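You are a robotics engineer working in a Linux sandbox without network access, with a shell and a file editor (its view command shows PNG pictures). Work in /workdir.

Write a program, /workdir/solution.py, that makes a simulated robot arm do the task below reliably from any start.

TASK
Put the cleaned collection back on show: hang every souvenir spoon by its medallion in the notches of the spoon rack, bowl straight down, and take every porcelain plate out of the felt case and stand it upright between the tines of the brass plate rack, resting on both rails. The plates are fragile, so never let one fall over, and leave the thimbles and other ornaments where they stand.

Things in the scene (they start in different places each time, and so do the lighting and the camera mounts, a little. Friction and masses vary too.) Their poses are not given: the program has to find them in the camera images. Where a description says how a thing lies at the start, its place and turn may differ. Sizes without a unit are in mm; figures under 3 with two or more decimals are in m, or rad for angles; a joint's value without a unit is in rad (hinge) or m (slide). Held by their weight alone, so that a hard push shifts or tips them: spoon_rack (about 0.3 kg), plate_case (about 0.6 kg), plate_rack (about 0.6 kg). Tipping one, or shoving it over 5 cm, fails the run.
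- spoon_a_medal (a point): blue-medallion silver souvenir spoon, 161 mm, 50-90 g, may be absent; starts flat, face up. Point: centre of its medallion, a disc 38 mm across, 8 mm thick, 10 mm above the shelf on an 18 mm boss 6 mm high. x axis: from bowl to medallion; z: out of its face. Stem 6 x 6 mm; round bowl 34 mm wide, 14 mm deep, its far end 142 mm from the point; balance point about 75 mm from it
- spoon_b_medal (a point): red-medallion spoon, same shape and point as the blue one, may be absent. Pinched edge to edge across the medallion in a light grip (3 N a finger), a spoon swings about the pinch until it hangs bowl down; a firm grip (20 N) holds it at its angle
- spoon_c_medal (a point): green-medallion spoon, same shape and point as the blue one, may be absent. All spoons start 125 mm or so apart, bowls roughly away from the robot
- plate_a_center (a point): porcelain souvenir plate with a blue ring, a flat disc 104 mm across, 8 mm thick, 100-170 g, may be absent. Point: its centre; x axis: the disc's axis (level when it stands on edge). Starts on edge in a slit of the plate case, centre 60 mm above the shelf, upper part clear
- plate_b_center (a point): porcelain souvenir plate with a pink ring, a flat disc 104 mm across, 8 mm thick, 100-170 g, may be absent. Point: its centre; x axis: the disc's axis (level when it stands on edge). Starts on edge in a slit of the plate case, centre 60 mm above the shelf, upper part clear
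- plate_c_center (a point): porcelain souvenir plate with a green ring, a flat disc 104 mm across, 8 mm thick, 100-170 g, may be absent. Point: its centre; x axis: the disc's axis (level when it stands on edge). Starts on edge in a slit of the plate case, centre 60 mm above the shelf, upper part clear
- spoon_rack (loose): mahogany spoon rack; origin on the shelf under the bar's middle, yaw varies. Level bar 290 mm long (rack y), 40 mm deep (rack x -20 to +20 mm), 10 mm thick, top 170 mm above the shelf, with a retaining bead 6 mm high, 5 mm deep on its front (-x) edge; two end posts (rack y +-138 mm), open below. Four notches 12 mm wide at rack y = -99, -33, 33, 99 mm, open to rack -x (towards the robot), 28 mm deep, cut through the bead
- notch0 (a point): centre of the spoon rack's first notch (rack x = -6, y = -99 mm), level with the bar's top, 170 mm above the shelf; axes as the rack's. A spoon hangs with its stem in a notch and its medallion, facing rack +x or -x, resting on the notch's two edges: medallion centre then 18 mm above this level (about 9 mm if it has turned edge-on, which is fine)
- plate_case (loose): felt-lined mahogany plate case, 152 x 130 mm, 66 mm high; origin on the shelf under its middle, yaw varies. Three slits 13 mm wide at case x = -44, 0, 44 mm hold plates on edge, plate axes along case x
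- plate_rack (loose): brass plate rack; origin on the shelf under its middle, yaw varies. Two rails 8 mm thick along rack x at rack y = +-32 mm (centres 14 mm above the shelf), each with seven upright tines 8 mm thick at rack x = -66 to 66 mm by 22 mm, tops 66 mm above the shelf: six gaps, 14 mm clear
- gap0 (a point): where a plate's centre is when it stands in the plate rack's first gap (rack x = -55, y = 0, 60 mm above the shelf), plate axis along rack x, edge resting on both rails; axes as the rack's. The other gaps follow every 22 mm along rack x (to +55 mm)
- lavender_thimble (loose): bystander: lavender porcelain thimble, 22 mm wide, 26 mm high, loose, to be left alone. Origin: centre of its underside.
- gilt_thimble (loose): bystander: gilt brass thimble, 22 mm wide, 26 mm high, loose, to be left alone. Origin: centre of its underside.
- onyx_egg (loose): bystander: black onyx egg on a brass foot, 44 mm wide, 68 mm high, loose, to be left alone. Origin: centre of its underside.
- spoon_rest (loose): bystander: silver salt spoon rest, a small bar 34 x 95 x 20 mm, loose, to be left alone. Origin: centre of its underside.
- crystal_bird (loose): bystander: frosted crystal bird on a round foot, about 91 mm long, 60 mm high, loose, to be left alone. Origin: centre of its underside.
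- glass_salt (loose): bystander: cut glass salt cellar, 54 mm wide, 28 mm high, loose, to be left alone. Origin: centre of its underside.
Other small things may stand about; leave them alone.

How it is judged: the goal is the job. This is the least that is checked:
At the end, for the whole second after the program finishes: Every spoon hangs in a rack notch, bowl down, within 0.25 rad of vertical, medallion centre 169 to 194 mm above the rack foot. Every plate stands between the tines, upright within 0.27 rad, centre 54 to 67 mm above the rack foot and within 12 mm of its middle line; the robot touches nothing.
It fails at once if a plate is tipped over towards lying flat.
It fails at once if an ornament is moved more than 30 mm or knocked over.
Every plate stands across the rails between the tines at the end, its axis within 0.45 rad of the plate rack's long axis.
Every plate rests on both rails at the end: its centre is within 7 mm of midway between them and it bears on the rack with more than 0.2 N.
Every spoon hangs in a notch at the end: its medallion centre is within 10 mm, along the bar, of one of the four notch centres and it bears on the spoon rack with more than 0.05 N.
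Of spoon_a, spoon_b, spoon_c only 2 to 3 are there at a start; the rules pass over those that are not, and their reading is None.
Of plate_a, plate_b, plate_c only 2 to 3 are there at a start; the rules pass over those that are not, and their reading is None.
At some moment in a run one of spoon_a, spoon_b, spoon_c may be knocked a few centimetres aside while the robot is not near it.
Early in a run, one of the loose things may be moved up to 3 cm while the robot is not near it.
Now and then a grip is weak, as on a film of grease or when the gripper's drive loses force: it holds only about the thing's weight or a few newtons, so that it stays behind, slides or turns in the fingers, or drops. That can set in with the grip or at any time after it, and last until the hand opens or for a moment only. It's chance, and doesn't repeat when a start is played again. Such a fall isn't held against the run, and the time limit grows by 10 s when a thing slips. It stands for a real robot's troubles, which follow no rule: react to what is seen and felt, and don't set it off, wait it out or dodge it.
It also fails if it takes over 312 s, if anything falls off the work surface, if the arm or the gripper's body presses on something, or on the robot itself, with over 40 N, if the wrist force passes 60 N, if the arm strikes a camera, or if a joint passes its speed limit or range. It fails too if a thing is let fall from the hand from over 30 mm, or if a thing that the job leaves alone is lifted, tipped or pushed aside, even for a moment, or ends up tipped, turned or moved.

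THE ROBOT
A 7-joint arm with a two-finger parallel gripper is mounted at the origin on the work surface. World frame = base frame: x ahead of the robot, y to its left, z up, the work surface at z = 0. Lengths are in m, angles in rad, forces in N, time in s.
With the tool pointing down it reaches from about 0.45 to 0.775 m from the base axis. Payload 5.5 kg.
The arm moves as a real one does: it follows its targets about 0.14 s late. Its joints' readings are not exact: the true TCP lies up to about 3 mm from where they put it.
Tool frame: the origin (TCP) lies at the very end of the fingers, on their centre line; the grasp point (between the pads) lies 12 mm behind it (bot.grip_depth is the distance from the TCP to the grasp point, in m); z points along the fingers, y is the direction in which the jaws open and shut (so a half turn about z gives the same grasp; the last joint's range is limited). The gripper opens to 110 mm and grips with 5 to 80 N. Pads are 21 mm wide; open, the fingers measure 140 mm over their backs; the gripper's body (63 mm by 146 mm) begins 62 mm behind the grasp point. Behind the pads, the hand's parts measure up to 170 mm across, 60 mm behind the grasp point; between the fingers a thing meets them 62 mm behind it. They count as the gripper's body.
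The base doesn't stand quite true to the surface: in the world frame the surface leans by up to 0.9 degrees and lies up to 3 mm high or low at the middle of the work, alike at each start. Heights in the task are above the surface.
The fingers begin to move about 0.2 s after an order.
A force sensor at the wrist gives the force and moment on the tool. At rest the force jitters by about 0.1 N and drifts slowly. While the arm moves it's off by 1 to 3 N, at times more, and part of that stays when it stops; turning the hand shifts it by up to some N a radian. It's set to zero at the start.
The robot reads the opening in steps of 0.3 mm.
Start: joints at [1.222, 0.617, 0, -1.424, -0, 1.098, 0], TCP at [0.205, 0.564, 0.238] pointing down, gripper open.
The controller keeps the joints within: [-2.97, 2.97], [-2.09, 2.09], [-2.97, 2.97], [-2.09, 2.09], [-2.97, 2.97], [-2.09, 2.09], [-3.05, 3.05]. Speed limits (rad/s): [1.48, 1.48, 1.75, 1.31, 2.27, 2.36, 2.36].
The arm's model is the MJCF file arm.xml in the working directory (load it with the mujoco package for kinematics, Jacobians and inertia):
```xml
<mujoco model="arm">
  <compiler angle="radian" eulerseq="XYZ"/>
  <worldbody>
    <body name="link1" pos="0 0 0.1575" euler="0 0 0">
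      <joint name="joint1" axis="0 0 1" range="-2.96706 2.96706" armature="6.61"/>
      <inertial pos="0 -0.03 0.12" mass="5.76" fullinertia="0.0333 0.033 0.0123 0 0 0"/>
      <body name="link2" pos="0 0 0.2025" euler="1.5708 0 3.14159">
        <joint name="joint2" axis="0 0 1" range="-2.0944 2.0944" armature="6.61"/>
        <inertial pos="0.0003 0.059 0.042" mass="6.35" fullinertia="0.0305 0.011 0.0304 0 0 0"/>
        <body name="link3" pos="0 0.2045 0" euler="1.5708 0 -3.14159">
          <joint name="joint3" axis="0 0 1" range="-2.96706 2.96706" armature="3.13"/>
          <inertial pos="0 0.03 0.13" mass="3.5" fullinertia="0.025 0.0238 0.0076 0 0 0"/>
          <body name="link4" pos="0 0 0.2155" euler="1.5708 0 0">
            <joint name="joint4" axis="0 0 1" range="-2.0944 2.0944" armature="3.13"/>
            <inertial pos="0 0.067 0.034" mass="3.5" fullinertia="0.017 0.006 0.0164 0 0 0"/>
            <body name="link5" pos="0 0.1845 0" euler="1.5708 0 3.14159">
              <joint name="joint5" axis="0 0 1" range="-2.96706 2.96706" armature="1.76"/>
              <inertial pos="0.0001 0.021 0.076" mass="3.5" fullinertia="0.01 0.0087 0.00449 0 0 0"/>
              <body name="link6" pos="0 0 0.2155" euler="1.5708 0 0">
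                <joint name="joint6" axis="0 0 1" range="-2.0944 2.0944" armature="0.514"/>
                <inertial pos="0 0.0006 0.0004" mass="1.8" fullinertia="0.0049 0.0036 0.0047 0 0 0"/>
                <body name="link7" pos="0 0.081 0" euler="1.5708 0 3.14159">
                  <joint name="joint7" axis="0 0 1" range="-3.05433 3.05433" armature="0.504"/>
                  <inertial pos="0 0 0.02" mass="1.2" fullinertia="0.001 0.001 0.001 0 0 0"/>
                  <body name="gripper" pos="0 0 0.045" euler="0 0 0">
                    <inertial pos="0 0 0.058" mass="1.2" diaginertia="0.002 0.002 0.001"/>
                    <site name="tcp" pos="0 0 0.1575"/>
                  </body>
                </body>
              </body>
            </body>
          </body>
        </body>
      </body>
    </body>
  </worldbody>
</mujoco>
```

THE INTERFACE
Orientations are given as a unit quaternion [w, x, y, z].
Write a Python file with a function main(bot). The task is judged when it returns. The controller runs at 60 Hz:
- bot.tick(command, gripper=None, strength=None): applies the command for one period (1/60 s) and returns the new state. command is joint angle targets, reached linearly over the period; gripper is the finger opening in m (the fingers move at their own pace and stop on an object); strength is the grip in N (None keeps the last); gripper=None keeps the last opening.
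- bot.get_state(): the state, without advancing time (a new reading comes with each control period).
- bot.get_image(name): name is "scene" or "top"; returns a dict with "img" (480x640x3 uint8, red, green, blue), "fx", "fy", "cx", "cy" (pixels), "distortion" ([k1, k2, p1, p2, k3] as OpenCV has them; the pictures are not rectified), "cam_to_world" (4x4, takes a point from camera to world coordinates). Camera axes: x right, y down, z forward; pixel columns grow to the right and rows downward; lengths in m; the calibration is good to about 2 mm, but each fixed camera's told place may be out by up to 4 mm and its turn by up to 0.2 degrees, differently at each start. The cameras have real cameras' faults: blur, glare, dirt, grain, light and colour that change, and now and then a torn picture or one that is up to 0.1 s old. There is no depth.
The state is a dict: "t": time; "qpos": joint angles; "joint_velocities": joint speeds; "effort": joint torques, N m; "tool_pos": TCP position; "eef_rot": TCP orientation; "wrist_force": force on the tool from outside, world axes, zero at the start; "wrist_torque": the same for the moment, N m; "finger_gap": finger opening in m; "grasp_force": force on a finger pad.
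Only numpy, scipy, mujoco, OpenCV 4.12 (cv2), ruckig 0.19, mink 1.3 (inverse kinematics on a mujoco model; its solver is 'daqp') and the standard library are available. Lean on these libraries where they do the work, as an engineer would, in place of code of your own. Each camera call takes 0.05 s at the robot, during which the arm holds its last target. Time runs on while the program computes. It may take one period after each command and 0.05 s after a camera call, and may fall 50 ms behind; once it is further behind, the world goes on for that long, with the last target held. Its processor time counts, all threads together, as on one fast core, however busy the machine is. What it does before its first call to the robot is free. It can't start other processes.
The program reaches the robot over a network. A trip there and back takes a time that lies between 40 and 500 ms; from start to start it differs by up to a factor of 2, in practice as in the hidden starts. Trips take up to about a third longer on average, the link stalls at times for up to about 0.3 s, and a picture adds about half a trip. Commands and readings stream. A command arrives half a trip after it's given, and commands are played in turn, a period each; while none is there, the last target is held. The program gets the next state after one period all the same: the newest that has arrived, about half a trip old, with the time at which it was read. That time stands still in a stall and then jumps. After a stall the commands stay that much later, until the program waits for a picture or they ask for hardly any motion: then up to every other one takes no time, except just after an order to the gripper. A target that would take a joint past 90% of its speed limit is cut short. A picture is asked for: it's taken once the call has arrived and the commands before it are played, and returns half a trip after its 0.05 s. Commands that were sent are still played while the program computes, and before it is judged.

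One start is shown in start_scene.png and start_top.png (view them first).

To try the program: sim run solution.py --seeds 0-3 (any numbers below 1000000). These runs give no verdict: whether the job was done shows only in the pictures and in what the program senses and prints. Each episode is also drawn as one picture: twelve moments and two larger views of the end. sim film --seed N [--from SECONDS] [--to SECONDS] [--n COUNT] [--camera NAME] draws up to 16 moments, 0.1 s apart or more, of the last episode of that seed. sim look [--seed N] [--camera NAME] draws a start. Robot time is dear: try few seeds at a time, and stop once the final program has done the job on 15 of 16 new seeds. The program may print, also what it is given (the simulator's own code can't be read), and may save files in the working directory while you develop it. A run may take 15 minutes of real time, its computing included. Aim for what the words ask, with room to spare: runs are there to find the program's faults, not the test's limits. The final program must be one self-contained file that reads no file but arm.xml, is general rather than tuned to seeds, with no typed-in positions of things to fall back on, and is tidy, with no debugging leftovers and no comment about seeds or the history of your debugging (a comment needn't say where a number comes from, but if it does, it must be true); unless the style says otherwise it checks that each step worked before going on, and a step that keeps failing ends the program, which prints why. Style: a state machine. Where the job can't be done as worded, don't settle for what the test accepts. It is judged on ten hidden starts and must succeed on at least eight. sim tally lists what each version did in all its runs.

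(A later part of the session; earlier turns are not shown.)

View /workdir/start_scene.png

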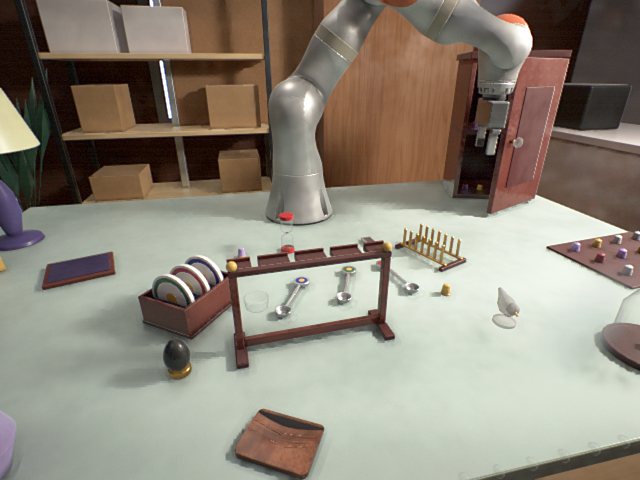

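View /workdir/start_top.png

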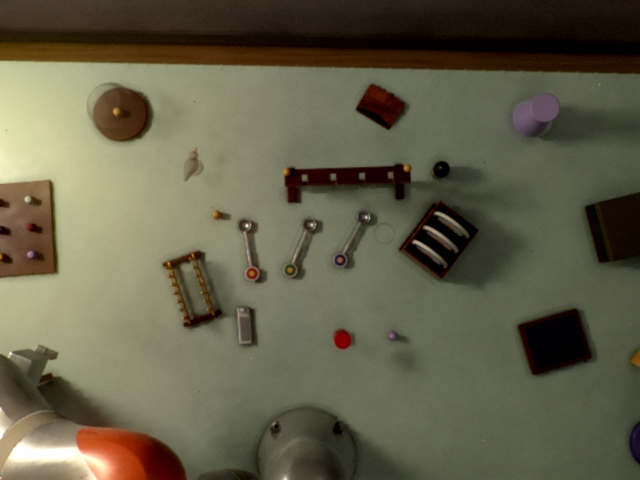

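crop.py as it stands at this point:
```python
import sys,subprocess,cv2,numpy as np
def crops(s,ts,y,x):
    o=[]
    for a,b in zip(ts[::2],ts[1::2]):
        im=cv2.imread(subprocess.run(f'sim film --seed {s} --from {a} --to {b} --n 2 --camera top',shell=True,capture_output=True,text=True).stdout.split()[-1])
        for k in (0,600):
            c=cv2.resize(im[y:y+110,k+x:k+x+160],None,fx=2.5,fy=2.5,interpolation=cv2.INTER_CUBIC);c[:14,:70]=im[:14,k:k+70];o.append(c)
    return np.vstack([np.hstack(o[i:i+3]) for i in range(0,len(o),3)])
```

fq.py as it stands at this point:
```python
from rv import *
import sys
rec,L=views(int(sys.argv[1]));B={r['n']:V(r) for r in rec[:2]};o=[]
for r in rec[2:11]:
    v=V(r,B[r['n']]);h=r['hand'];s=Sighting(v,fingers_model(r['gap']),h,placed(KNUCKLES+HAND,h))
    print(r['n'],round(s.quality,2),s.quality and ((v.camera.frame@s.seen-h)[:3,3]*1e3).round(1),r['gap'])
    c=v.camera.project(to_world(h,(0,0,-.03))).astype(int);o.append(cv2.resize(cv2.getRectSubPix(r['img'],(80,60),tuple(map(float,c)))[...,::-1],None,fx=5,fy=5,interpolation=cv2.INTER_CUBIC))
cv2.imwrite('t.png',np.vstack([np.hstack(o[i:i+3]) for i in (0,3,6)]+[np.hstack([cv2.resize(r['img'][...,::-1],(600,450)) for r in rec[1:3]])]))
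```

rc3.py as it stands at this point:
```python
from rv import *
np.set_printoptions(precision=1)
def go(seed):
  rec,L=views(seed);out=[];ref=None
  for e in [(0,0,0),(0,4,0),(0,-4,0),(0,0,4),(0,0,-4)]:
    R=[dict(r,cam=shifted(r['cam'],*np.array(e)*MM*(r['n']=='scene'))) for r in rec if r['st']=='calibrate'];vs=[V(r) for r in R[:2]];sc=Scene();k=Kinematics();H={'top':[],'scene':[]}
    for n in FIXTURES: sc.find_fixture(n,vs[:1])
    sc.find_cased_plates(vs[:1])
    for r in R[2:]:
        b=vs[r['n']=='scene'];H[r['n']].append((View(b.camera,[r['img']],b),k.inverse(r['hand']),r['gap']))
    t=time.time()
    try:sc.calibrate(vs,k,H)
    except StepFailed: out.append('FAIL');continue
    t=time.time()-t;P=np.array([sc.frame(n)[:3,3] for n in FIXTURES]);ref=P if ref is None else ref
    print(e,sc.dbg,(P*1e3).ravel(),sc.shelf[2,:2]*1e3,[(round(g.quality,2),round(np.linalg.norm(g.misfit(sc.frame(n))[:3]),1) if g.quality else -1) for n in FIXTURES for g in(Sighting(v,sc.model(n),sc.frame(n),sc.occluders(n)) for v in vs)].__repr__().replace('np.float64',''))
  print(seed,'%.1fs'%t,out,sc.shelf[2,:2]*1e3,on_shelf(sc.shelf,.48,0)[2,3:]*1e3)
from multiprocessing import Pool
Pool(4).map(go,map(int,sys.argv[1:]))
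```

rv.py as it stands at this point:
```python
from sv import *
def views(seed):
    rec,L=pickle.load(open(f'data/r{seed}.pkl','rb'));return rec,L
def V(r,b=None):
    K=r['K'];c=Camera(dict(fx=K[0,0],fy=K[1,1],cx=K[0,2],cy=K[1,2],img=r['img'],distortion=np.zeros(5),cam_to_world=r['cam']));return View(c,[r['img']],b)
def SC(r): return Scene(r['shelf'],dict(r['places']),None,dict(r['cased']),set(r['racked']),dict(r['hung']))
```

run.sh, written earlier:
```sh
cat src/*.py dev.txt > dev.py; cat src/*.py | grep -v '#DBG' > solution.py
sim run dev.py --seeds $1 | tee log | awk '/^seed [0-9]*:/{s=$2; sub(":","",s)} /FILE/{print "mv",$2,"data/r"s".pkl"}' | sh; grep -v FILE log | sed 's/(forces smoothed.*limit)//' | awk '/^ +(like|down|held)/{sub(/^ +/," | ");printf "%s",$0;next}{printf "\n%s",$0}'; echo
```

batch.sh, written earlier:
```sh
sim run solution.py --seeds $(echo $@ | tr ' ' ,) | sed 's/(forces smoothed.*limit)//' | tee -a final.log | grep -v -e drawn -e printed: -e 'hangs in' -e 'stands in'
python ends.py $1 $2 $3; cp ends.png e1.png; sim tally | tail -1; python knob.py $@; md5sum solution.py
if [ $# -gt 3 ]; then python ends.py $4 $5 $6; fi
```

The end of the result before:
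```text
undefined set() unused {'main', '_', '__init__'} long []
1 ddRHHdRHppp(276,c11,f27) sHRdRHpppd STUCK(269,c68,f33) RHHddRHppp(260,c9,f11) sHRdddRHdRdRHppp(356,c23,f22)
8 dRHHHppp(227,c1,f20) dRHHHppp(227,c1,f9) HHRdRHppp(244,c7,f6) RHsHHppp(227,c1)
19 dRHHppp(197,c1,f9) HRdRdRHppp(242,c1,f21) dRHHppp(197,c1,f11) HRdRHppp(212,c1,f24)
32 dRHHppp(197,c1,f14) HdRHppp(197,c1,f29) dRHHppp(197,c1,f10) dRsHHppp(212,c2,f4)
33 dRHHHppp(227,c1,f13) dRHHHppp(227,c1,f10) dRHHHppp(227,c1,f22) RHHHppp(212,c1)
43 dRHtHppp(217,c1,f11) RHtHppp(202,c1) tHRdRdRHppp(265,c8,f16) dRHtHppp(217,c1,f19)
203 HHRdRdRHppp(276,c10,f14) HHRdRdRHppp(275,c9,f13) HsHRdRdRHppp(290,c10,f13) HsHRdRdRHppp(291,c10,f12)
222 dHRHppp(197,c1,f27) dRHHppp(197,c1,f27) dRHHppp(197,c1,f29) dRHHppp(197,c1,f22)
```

```bash
cd /workdir && rm final.log; sh batch.sh 225 226 227 228 229
```

View /workdir/e1.png

View /workdir/ends.png

```text
seed 225: ran (304.57 s, 25.26 s of it while the program computed)
  peaks : {'wrist_N': 22.02, 'joint_speed': 0.78}
     81.6 s  moved the spoon rack to free a spoon that lay under it
     95.6 s  the grip is weak; taking hold again
    102.6 s  moved the red spoon to where it has more room
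    120.0 s  moved the blue spoon to where it has more room
    167.3 s  moved the spoon rack to free a spoon that lay under it
    183.4 s  moved the red spoon to where it has more room
    198.5 s  moved the spoon rack to free a spoon that lay under it
    301.0 s  done: 3 spoons hang and 3 plates stand
seed 226: ran (241.24 s, 17.5 s of it while the program computed)
  peaks : {'wrist_N': 27.9, 'joint_speed': 0.78}
    117.0 s  the grip is weak; taking hold again
    122.5 s  moved the red spoon to where it has more room
    166.7 s  DRAW_PLATE failed: the grip went weak or the plate snagged, so it was put back
    237.4 s  done: 3 spoons hang and 3 plates stand
seed 227: ran (169.67 s, 13.62 s of it while the program computed)
  peaks : {'wrist_N': 22.67, 'joint_speed': 0.78}
    165.9 s  done: 2 spoons hang and 3 plates stand
seed 228: ran (166.75 s, 11.52 s of it while the program computed)
  peaks : {'wrist_N': 21.92, 'joint_speed': 0.78}
    163.0 s  done: 2 spoons hang and 3 plates stand
seed 229: ran (216.76 s, 14.12 s of it while the program computed)
  peaks : {'wrist_N': 17.19, 'joint_speed': 0.78}
     87.7 s  moved the blue spoon to where it has more room
    103.8 s  moved the spoon rack to free a spoon that lay under it
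    213.2 s  done: 2 spoons hang and 3 plates stand
5 run
version 24, solution.py as it stands: 5 runs, on seeds 225-229; peak wrist force 28 N, highest fall 0 mm, largest shift of a thing to be left alone 0 mm
225 /workdir/pics/part_89_225.png rack bar moved 36.8 mm
226 /workdir/pics/part_90_226.png rack bar moved 0.0 mm
227 /workdir/pics/part_91_227.png rack bar moved 0.1 mm
228 /workdir/pics/part_92_228.png rack bar moved 0.0 mm
229 /workdir/pics/part_93_229.png rack bar moved 35.5 mm
38fc6018b4b5555b58093645cbda4c9a  solution.py
```

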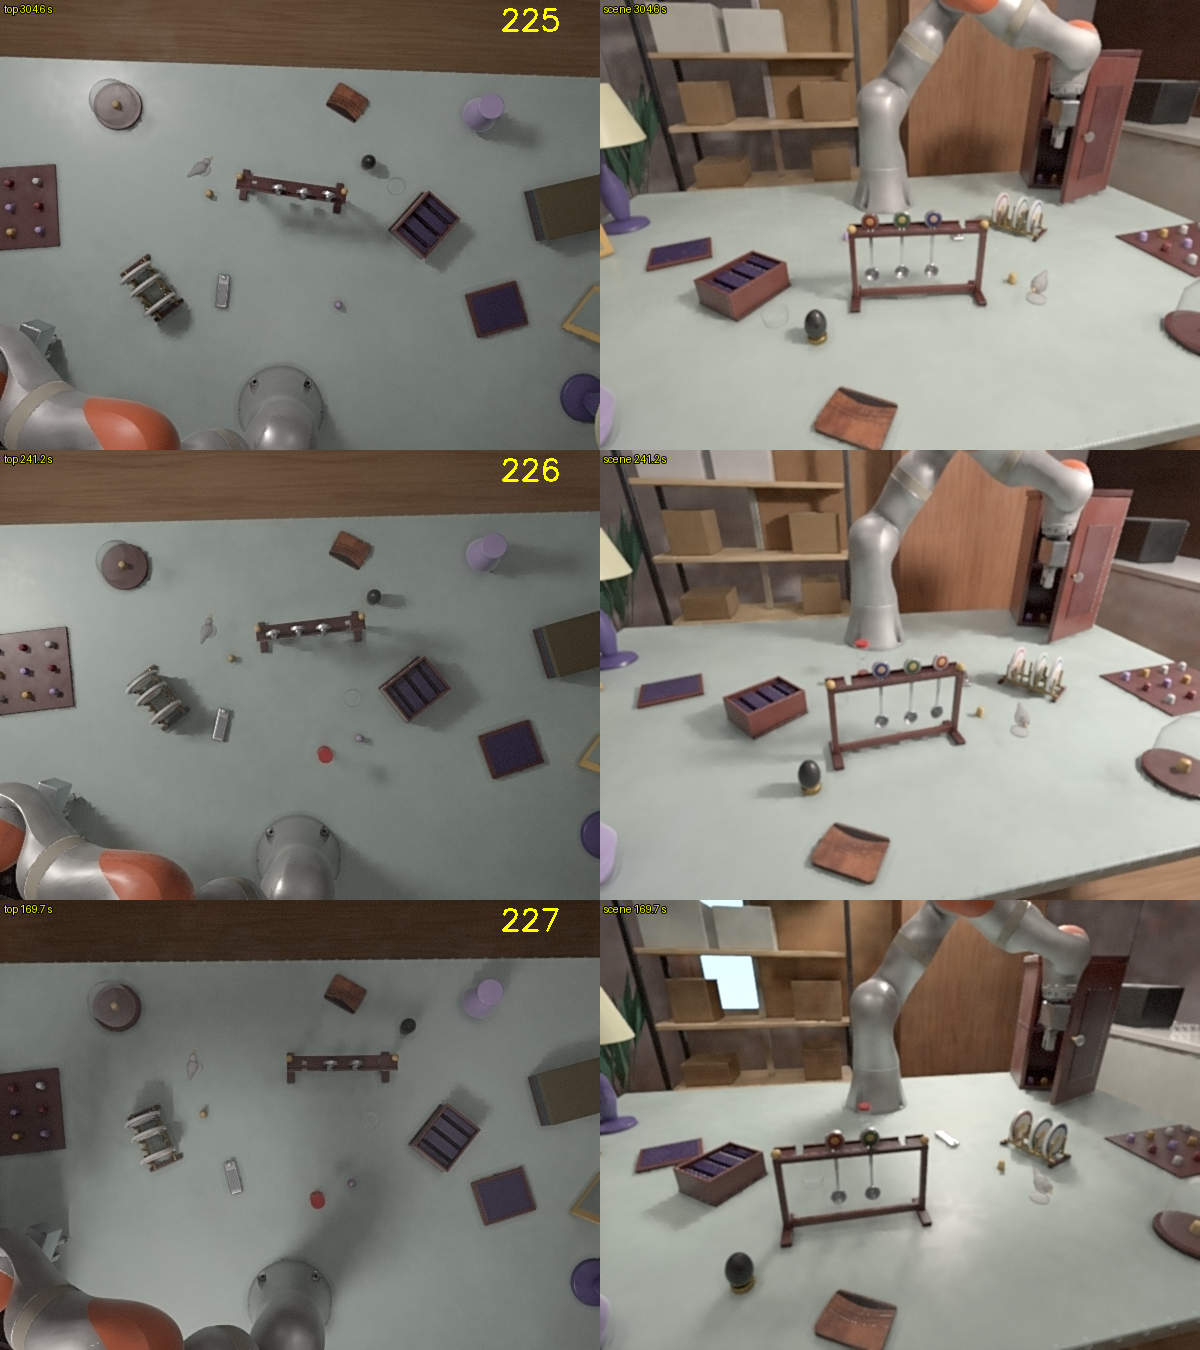

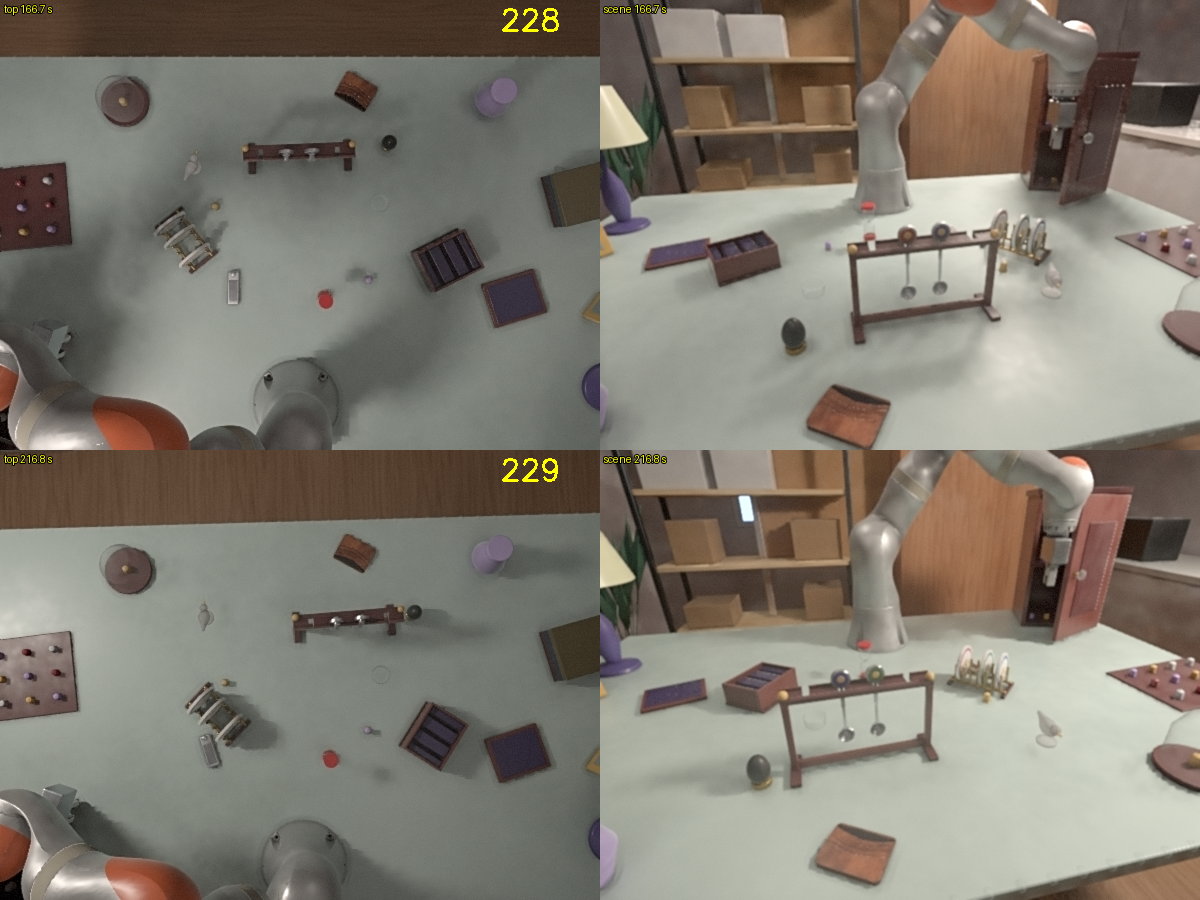

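```bash
cd /workdir && sh batch.sh 230 231 232 233 234 235
```

View /workdir/e1.png

View /workdir/ends.png

```text
seed 230: ran (217.72 s, 15.71 s of it while the program computed)
  peaks : {'wrist_N': 12.58, 'joint_speed': 0.78}
    104.0 s  RAISE_SPOON failed: the thing is not in the hand (opening 0.6 mm)
    121.3 s  moved the blue spoon to where it has more room
    213.9 s  done: 3 spoons hang and 3 plates stand
seed 231: ran (120.32 s, 8.28 s of it while the program computed)
  peaks : {'wrist_N': 8.8, 'joint_speed': 0.78}
     31.6 s  CHOOSE failed: something has just moved
     52.5 s  the spoon rack has moved
     65.0 s  HANG_SPOON failed: the medallion did not come to rest on the bar
     88.1 s  HANG_SPOON failed: the medallion did not come to rest on the bar
    103.7 s  HANG_SPOON failed: the medallion did not come to rest on the bar
    119.0 s  HANG_SPOON failed: the medallion did not come to rest on the bar
    119.0 s  giving up, because HANG_SPOON keeps failing
seed 232: ran (165.58 s, 12.27 s of it while the program computed)
  peaks : {'wrist_N': 21.71, 'joint_speed': 0.78}
    162.1 s  done: 2 spoons hang and 3 plates stand
seed 233: ran (208.49 s, 15.42 s of it while the program computed)
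  peaks : {'wrist_N': 23.28, 'joint_speed': 0.78}
     53.3 s  moved the green spoon to where it has more room
    102.8 s  moved the spoon rack to free a spoon that lay under it
    204.4 s  done: 2 spoons hang and 3 plates stand
seed 234: ran (217.43 s, 14.08 s of it while the program computed)
  peaks : {'wrist_N': 21.84, 'joint_speed': 0.78}
     48.0 s  the grip is weak; taking hold again
     51.6 s  RAISE_SPOON failed: the thing is not in the hand (opening 0.6 mm)
    125.5 s  the grip is weak; taking hold again
    213.4 s  done: 3 spoons hang and 3 plates stand
seed 235: ran (203.7 s, 12.62 s of it while the program computed)
  peaks : {'wrist_N': 16.16, 'joint_speed': 0.78}
    199.9 s  done: 3 spoons hang and 3 plates stand
6 run
version 24, solution.py as it stands: 11 runs, on seeds 225-235; peak wrist force 28 N, highest fall 16 mm, largest shift of a thing to be left alone 0 mm
230 /workdir/pics/part_94_230.png rack bar moved 0.1 mm
231 /workdir/pics/part_95_231.png rack bar moved 290.2 mm
232 /workdir/pics/part_96_232.png rack bar moved 0.1 mm
233 /workdir/pics/part_97_233.png rack bar moved 26.5 mm
234 /workdir/pics/part_98_234.png rack bar moved 0.1 mm
235 /workdir/pics/part_99_235.png rack bar moved 0.4 mm
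38fc6018b4b5555b58093645cbda4c9a  solution.py
```

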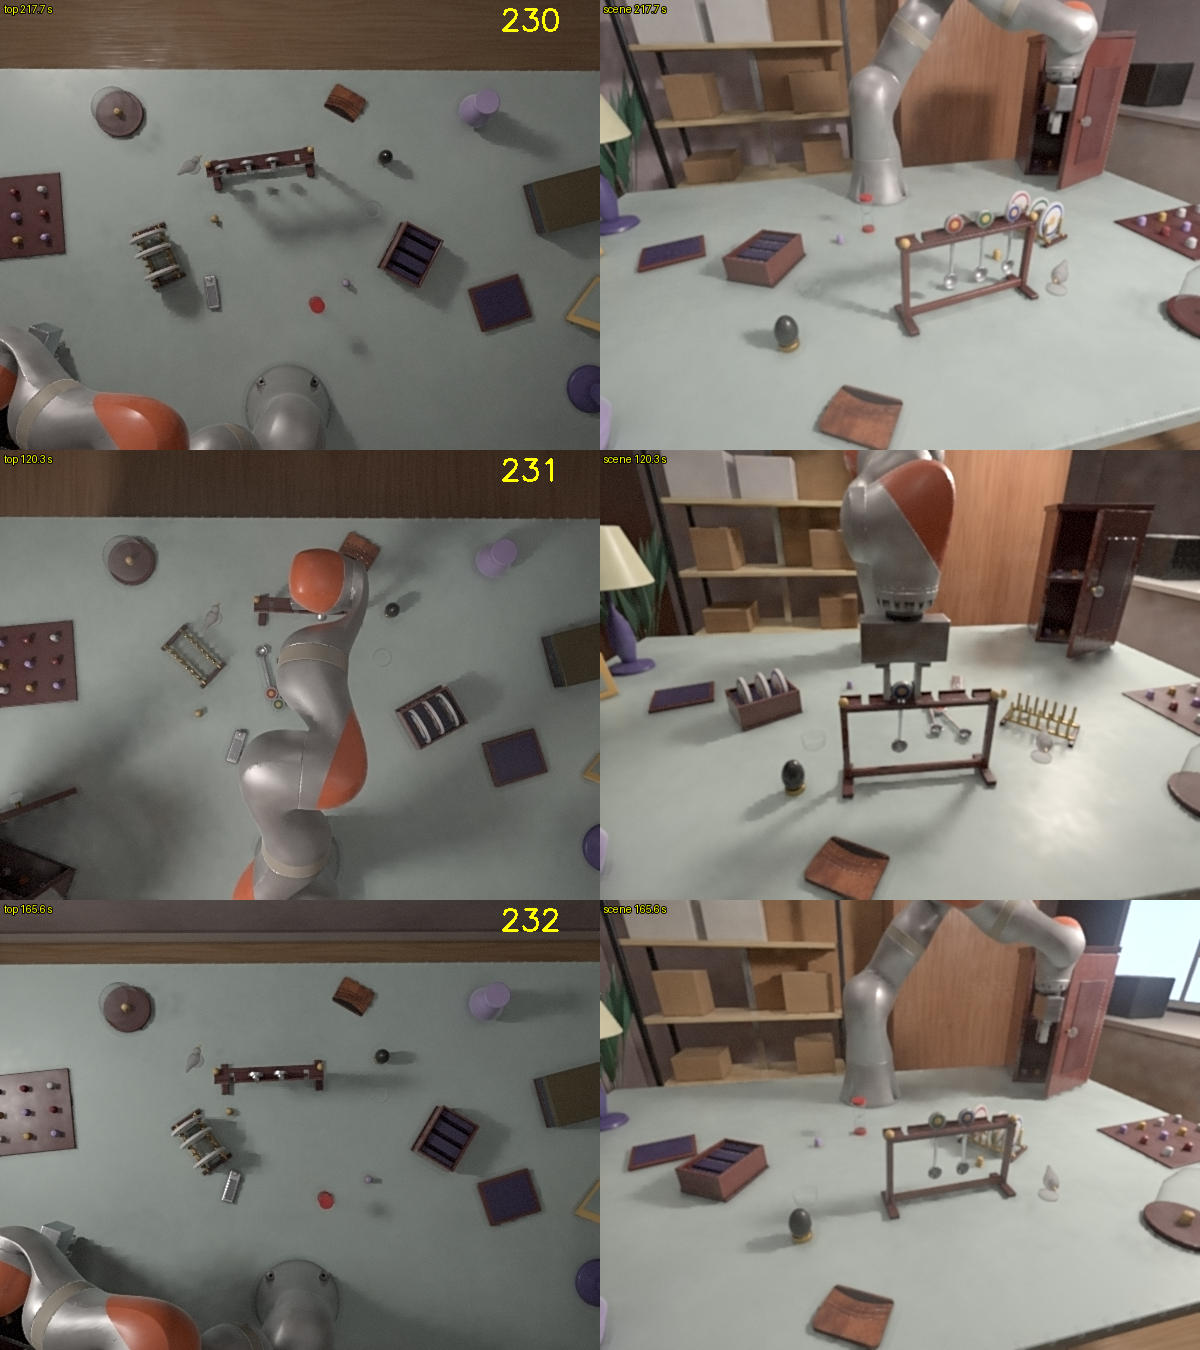

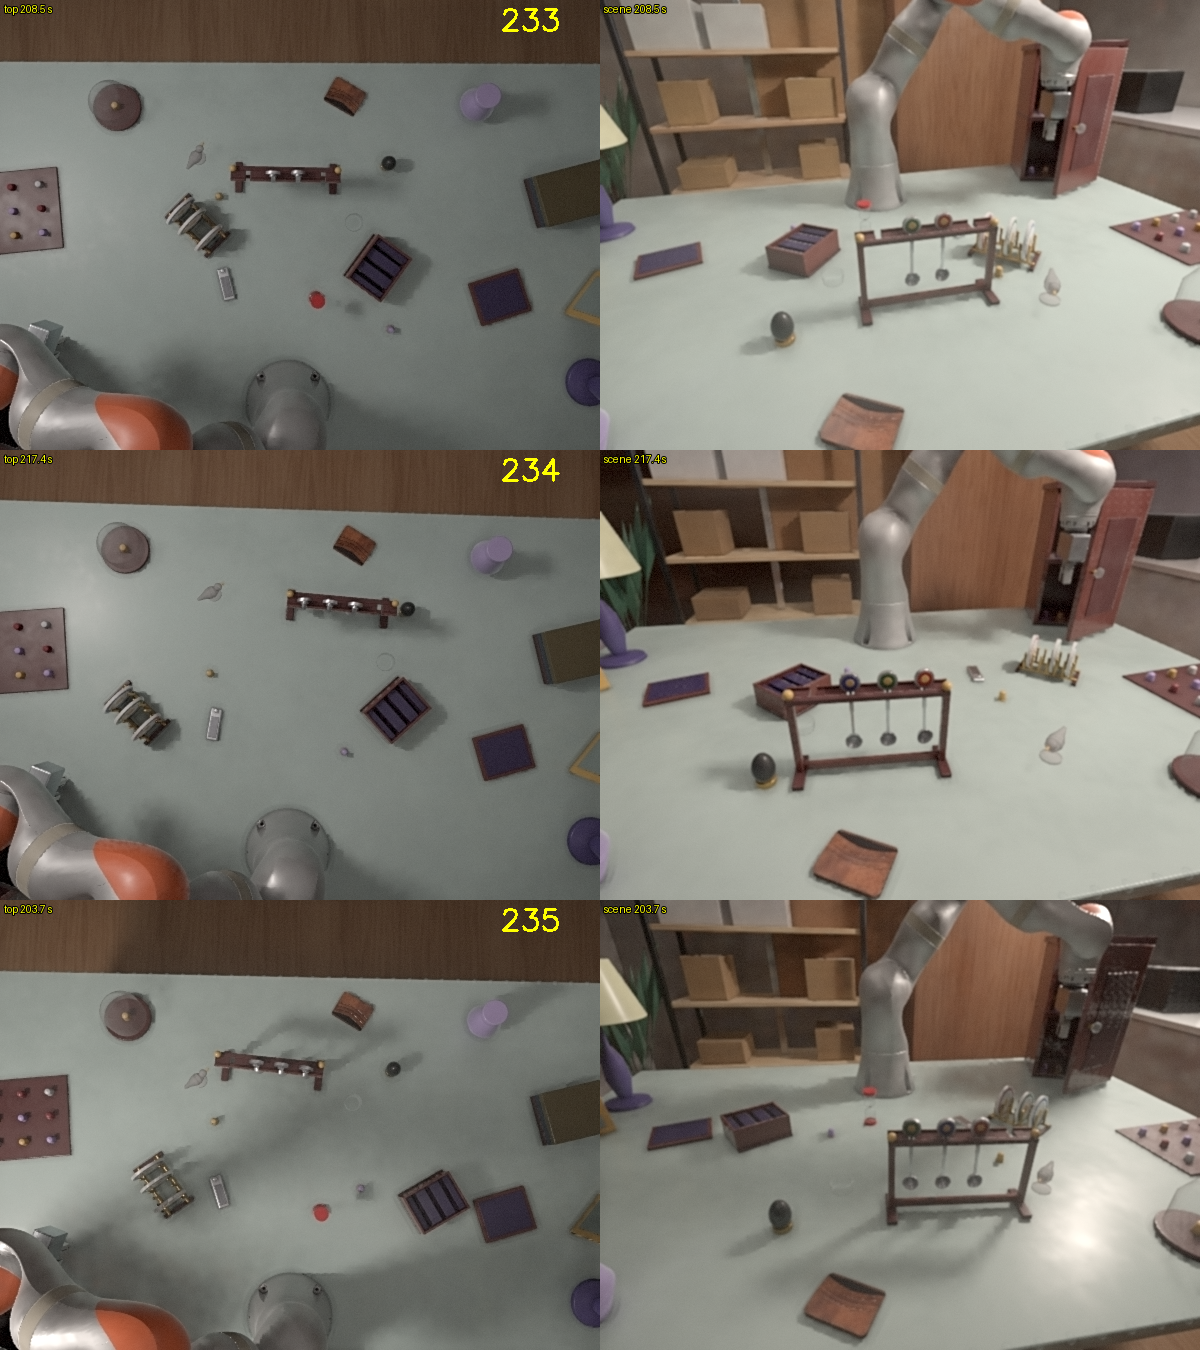

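```bash
cd /workdir && python -c "
from crop import *
a=crops(231,[0,1,2,3,5,30,33,36,56,58,78,80],120,200)
cv2.imwrite('e1.png',np.clip((a.astype(float)-40)*1.6,0,255).astype(np.uint8))"; cp dev0.txt dev.txt; echo "MOST_FAILURES=2" >> dev.txt; sh run.sh 231; cp dev0.txt dev.txt; export OMP_NUM_THREADS=1 OPENBLAS_NUM_THREADS=1; python fq.py 231; python rc3.py 231
```

View /workdir/e1.png

View /workdir/t.png

```text
undefined set() unused {'__init__', '_', 'main'} long []

seed 231: ran (212.46 s, 17.01 s of it while the program computed)
  peaks : {'wrist_N': 17.19, 'joint_speed': 0.78}
       shelf [-0.78  7.49 -0.11] [-0.49 -0.55 -0.92  2.   -0.67 -0.31  0.  ]
     32.6 s  CHOOSE failed: something has just moved
       37 {'hands': 8, 'r': 0.95, 'g': 0.92, 'b': 0.91} [[-45, -2], [-1, 1], [45, 1]] [699.8 -27.8 -29.2 581.8 310.  817.2] ('blue', 'RAISE_SPOON') | held 0.7 -4.4 sw0.16 ln0.02 q0.26 | held 1.2 -2.8 sw0.18 ln0.04 q0.28 | held 1.2 -2.9 sw0.19 ln0.04 q0.28 | held 2.1 -2.6 sw0.15 ln-0.01 q0.84 | down at 8.6 peak 5.4
     67.7 s  the blue spoon hangs in the notch at 33 mm
       68 {'app': [0.23, 0.094], 'r': 0.94, 'g': 0.92} [[-46, -2], [-1, 1], [44, 0]] [699.8 -27.8 -29.2 581.8 310.  817.2] ('red', 'SLIDE_SPOON')
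     81.0 s  moved the red spoon to where it has more room
       83 {'r': 0.93, 'g': 0.91} [[-45, -2], [-1, 1], [44, 0]] [699.8 -27.8 -29.2 581.8 310.  817.2] ('red', 'RAISE_SPOON')
     91.5 s  the grip is weak; taking hold again | held 0.9 -7.0 sw0.19 ln-0.01 q0.55 | held 0.5 -6.6 sw0.07 ln-0.01 q0.58 | held 0.9 -7.4 sw0.08 ln-0.01 q0.90 | down at 4.6 peak 6.4
    113.1 s  the red spoon hangs in the notch at -33 mm
       113 {'app': [0.259, 0.123], 'g': 0.91} [[-46, -2], [-1, 1], [44, 0]] [699.8 -27.8 -29.2 581.8 310.  817.2] ('green', 'RAISE_SPOON') | held 1.4 -7.6 sw0.34 ln-0.01 q0.76 | held 1.7 -6.8 sw0.08 ln-0.02 q0.78 | held 1.7 -7.3 sw0.09 ln-0.01 q0.86 | down at 4.3 peak 7.0
    145.1 s  the green spoon hangs in the notch at 99 mm
       145 {'app': [0.214, 0.083]} [[-46, -3], [-1, 1], [44, 0]] [699.8 -27.8 -29.2 581.8 310.  817.2] (-44, 'DRAW_PLATE') | down at 24.3 peak 7.6
    166.9 s  a plate stands in the gap at 55 mm
       167 {'app': 0.39} [[-1, 1], [44, 0]] [699.8 -27.8 -29.2 581.8 310.  817.2] (0, 'DRAW_PLATE') | down at 24.1 peak 6.9
    188.4 s  a plate stands in the gap at -55 mm
       188 {'app': 0.19} [[44, 0]] [699.8 -27.8 -29.2 581.1 310.7 817.4] (44, 'DRAW_PLATE') | down at 1.8 peak 18.7
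    209.0 s  a plate stands in the gap at 11 mm
       209 {'app': 0.25} [] [699.8 -27.8 -29.2 580.6 311.2 821.2] None
    209.0 s  done: 3 spoons hang and 3 plates stand
1 run
scene 0.89 [-2.5 -2.8 -0.5] 0.04991
scene 0.88 [-1.6 -4.1  1.1] 0.04991
scene 0.73 [-1.6 -4.5  0.2] 0.04991
scene 0.83 [-2.8 -5.4 -0.6] 0.04991
scene 0.49 [-5.5 -4.6 -1.8] 0.04991
scene 0.66 [-2.1 -3.  -0.3] 0.04991
top 0.86 [ 3.4 -2.6  4.3] 0.04991
top 0.82 [ 4.9 -3.3  0.2] 0.04991
top 0.85 [  5.6   0.6 -11.7] 0.04991
(0, 0, 0) {'hands': 8} [ 699.8  -27.9   -0.6  582.   310.1    2.2  412.7 -376.    -2.7] [-1.7  7.6] [((0.88), (0.8)), ((0.75), (0.7)), ((0.63), (1.7)), ((0.64), (1.7)), ((0.92), (0.6)), ((0.8), (0.6))]
(0, 4, 0) {'hands': 8} [ 699.9  -27.4   -0.4  581.9  310.4    2.2  413.  -375.7   -2.5] [-1.4  7.2] [((0.88), (0.8)), ((0.75), (0.8)), ((0.63), (2.0)), ((0.64), (1.8)), ((0.92), (0.6)), ((0.8), (0.7))]
(0, -4, 0) {'hands': 8} [ 699.8  -28.1   -0.6  582.   310.     2.3  412.8 -376.2   -3. ] [-1.2  7.9] [((0.88), (0.7)), ((0.75), (0.6)), ((0.63), (1.8)), ((0.64), (1.5)), ((0.92), (0.9)), ((0.8), (0.5))]
(0, 0, 4) {'hands': 8} [ 700.   -27.9   -0.2  582.2  310.3    2.5  412.7 -376.4   -2.5] [-0.9  7.6] [((0.88), (0.7)), ((0.75), (0.6)), ((0.63), (1.5)), ((0.64), (1.6)), ((0.92), (0.8)), ((0.8), (0.7))]
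(0, 0, -4) {'hands': 8} [ 699.7  -27.9   -1.1  581.8  310.1    1.7  412.5 -376.2   -3. ] [-2.3  7.5] [((0.88), (0.4)), ((0.75), (0.6)), ((0.63), (2.0)), ((0.64), (1.7)), ((0.92), (0.1)), ((0.8), (0.9))]
231 4.5s [] [-2.3  7.5] [-0.3]
```

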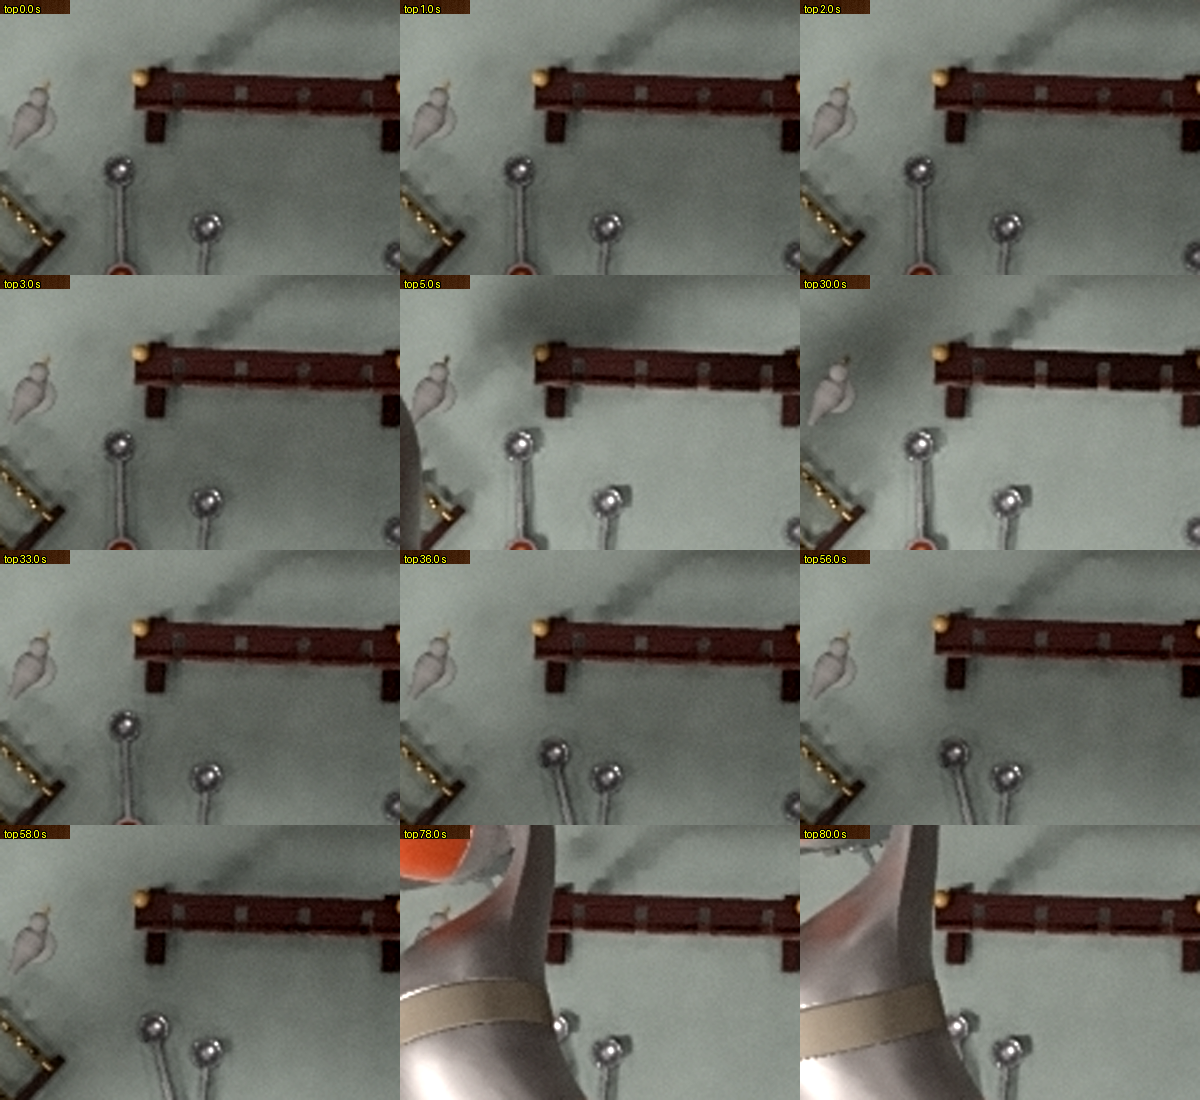

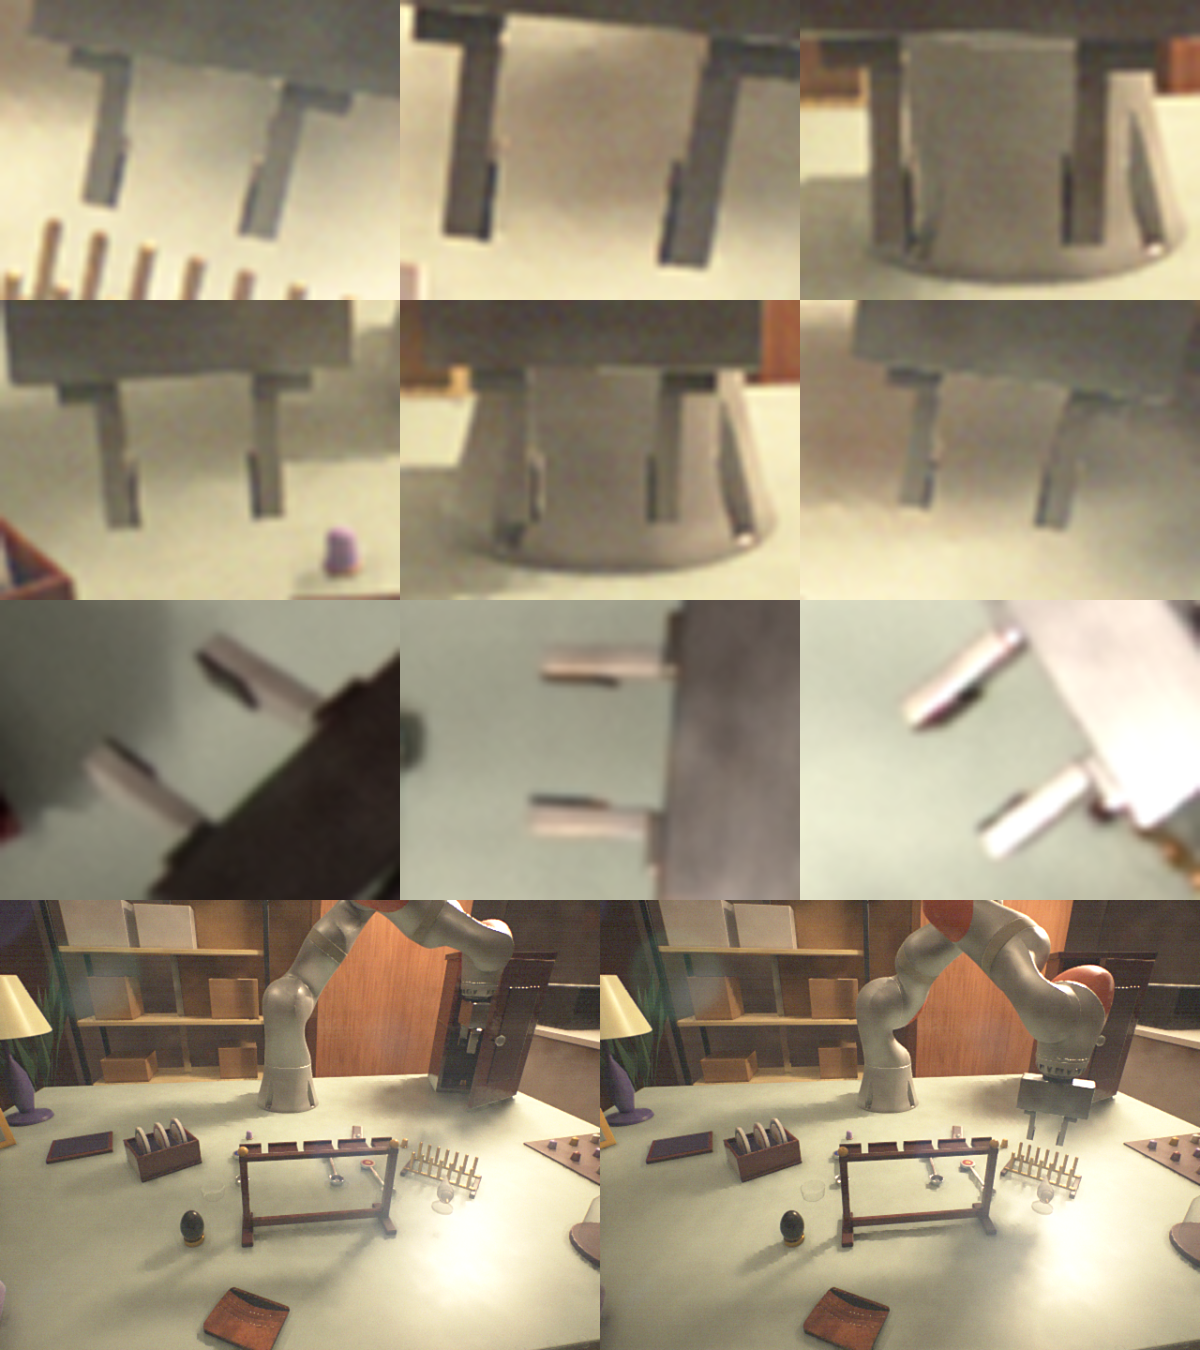

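```bash
cd /workdir && ls -t pics/film_*_231.png; export OMP_NUM_THREADS=1 OPENBLAS_NUM_THREADS=1; python - <<'E'
from rv import *
import os
f=sorted(glob.glob('pics/film_*_231.png'),key=os.path.getmtime)[0];im=cv2.imread(f)
o=[cv2.resize(im[225*(i//4):225*(i//4)+225,300*(i%4):300*(i%4)+300][30:180,90:290],(400,300),interpolation=cv2.INTER_CUBIC) for i in range(4,12)]
o.append(cv2.resize(im[675+200:675+320,820:980],(400,300),interpolation=cv2.INTER_CUBIC))
rec,L=views(231)
for r in [r for r in rec if r['st'] in('plumb_spoon','enter_notch')][:6]:
    c=V(r).camera.project(to_world(r['hand'],(0,0,.05)));o.append(cv2.resize(cv2.getRectSubPix(r['img'],(200,150),tuple(map(float,c)))[...,::-1],(400,300),interpolation=cv2.INTER_CUBIC));print(r['t'],r['hand'][:3,3])
cv2.imwrite('t.png',np.vstack([np.hstack(o[i:i+3]) for i in range(0,15,3)]))
cv2.imwrite('e1.png',np.hstack([cv2.resize(im[675+205:675+275,865:945],None,fx=8,fy=8,interpolation=cv2.INTER_CUBIC),cv2.resize(im[675+125:675+195,275:355],None,fx=8,fy=8,interpolation=cv2.INTER_CUBIC)]))
E
```

View /workdir/t.png

View /workdir/e1.png

```text
pics/film_132_231.png
pics/film_131_231.png
50.9333 [ 0.505 -0.071  0.31 ]
53.7167 [ 0.505 -0.071  0.31 ]
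56.9917 [ 0.505 -0.071  0.31 ]
59.8667 [0.647 0.005 0.205]
61.95 [0.697 0.004 0.2  ]
97.5167 [0.682 0.196 0.26 ]
```

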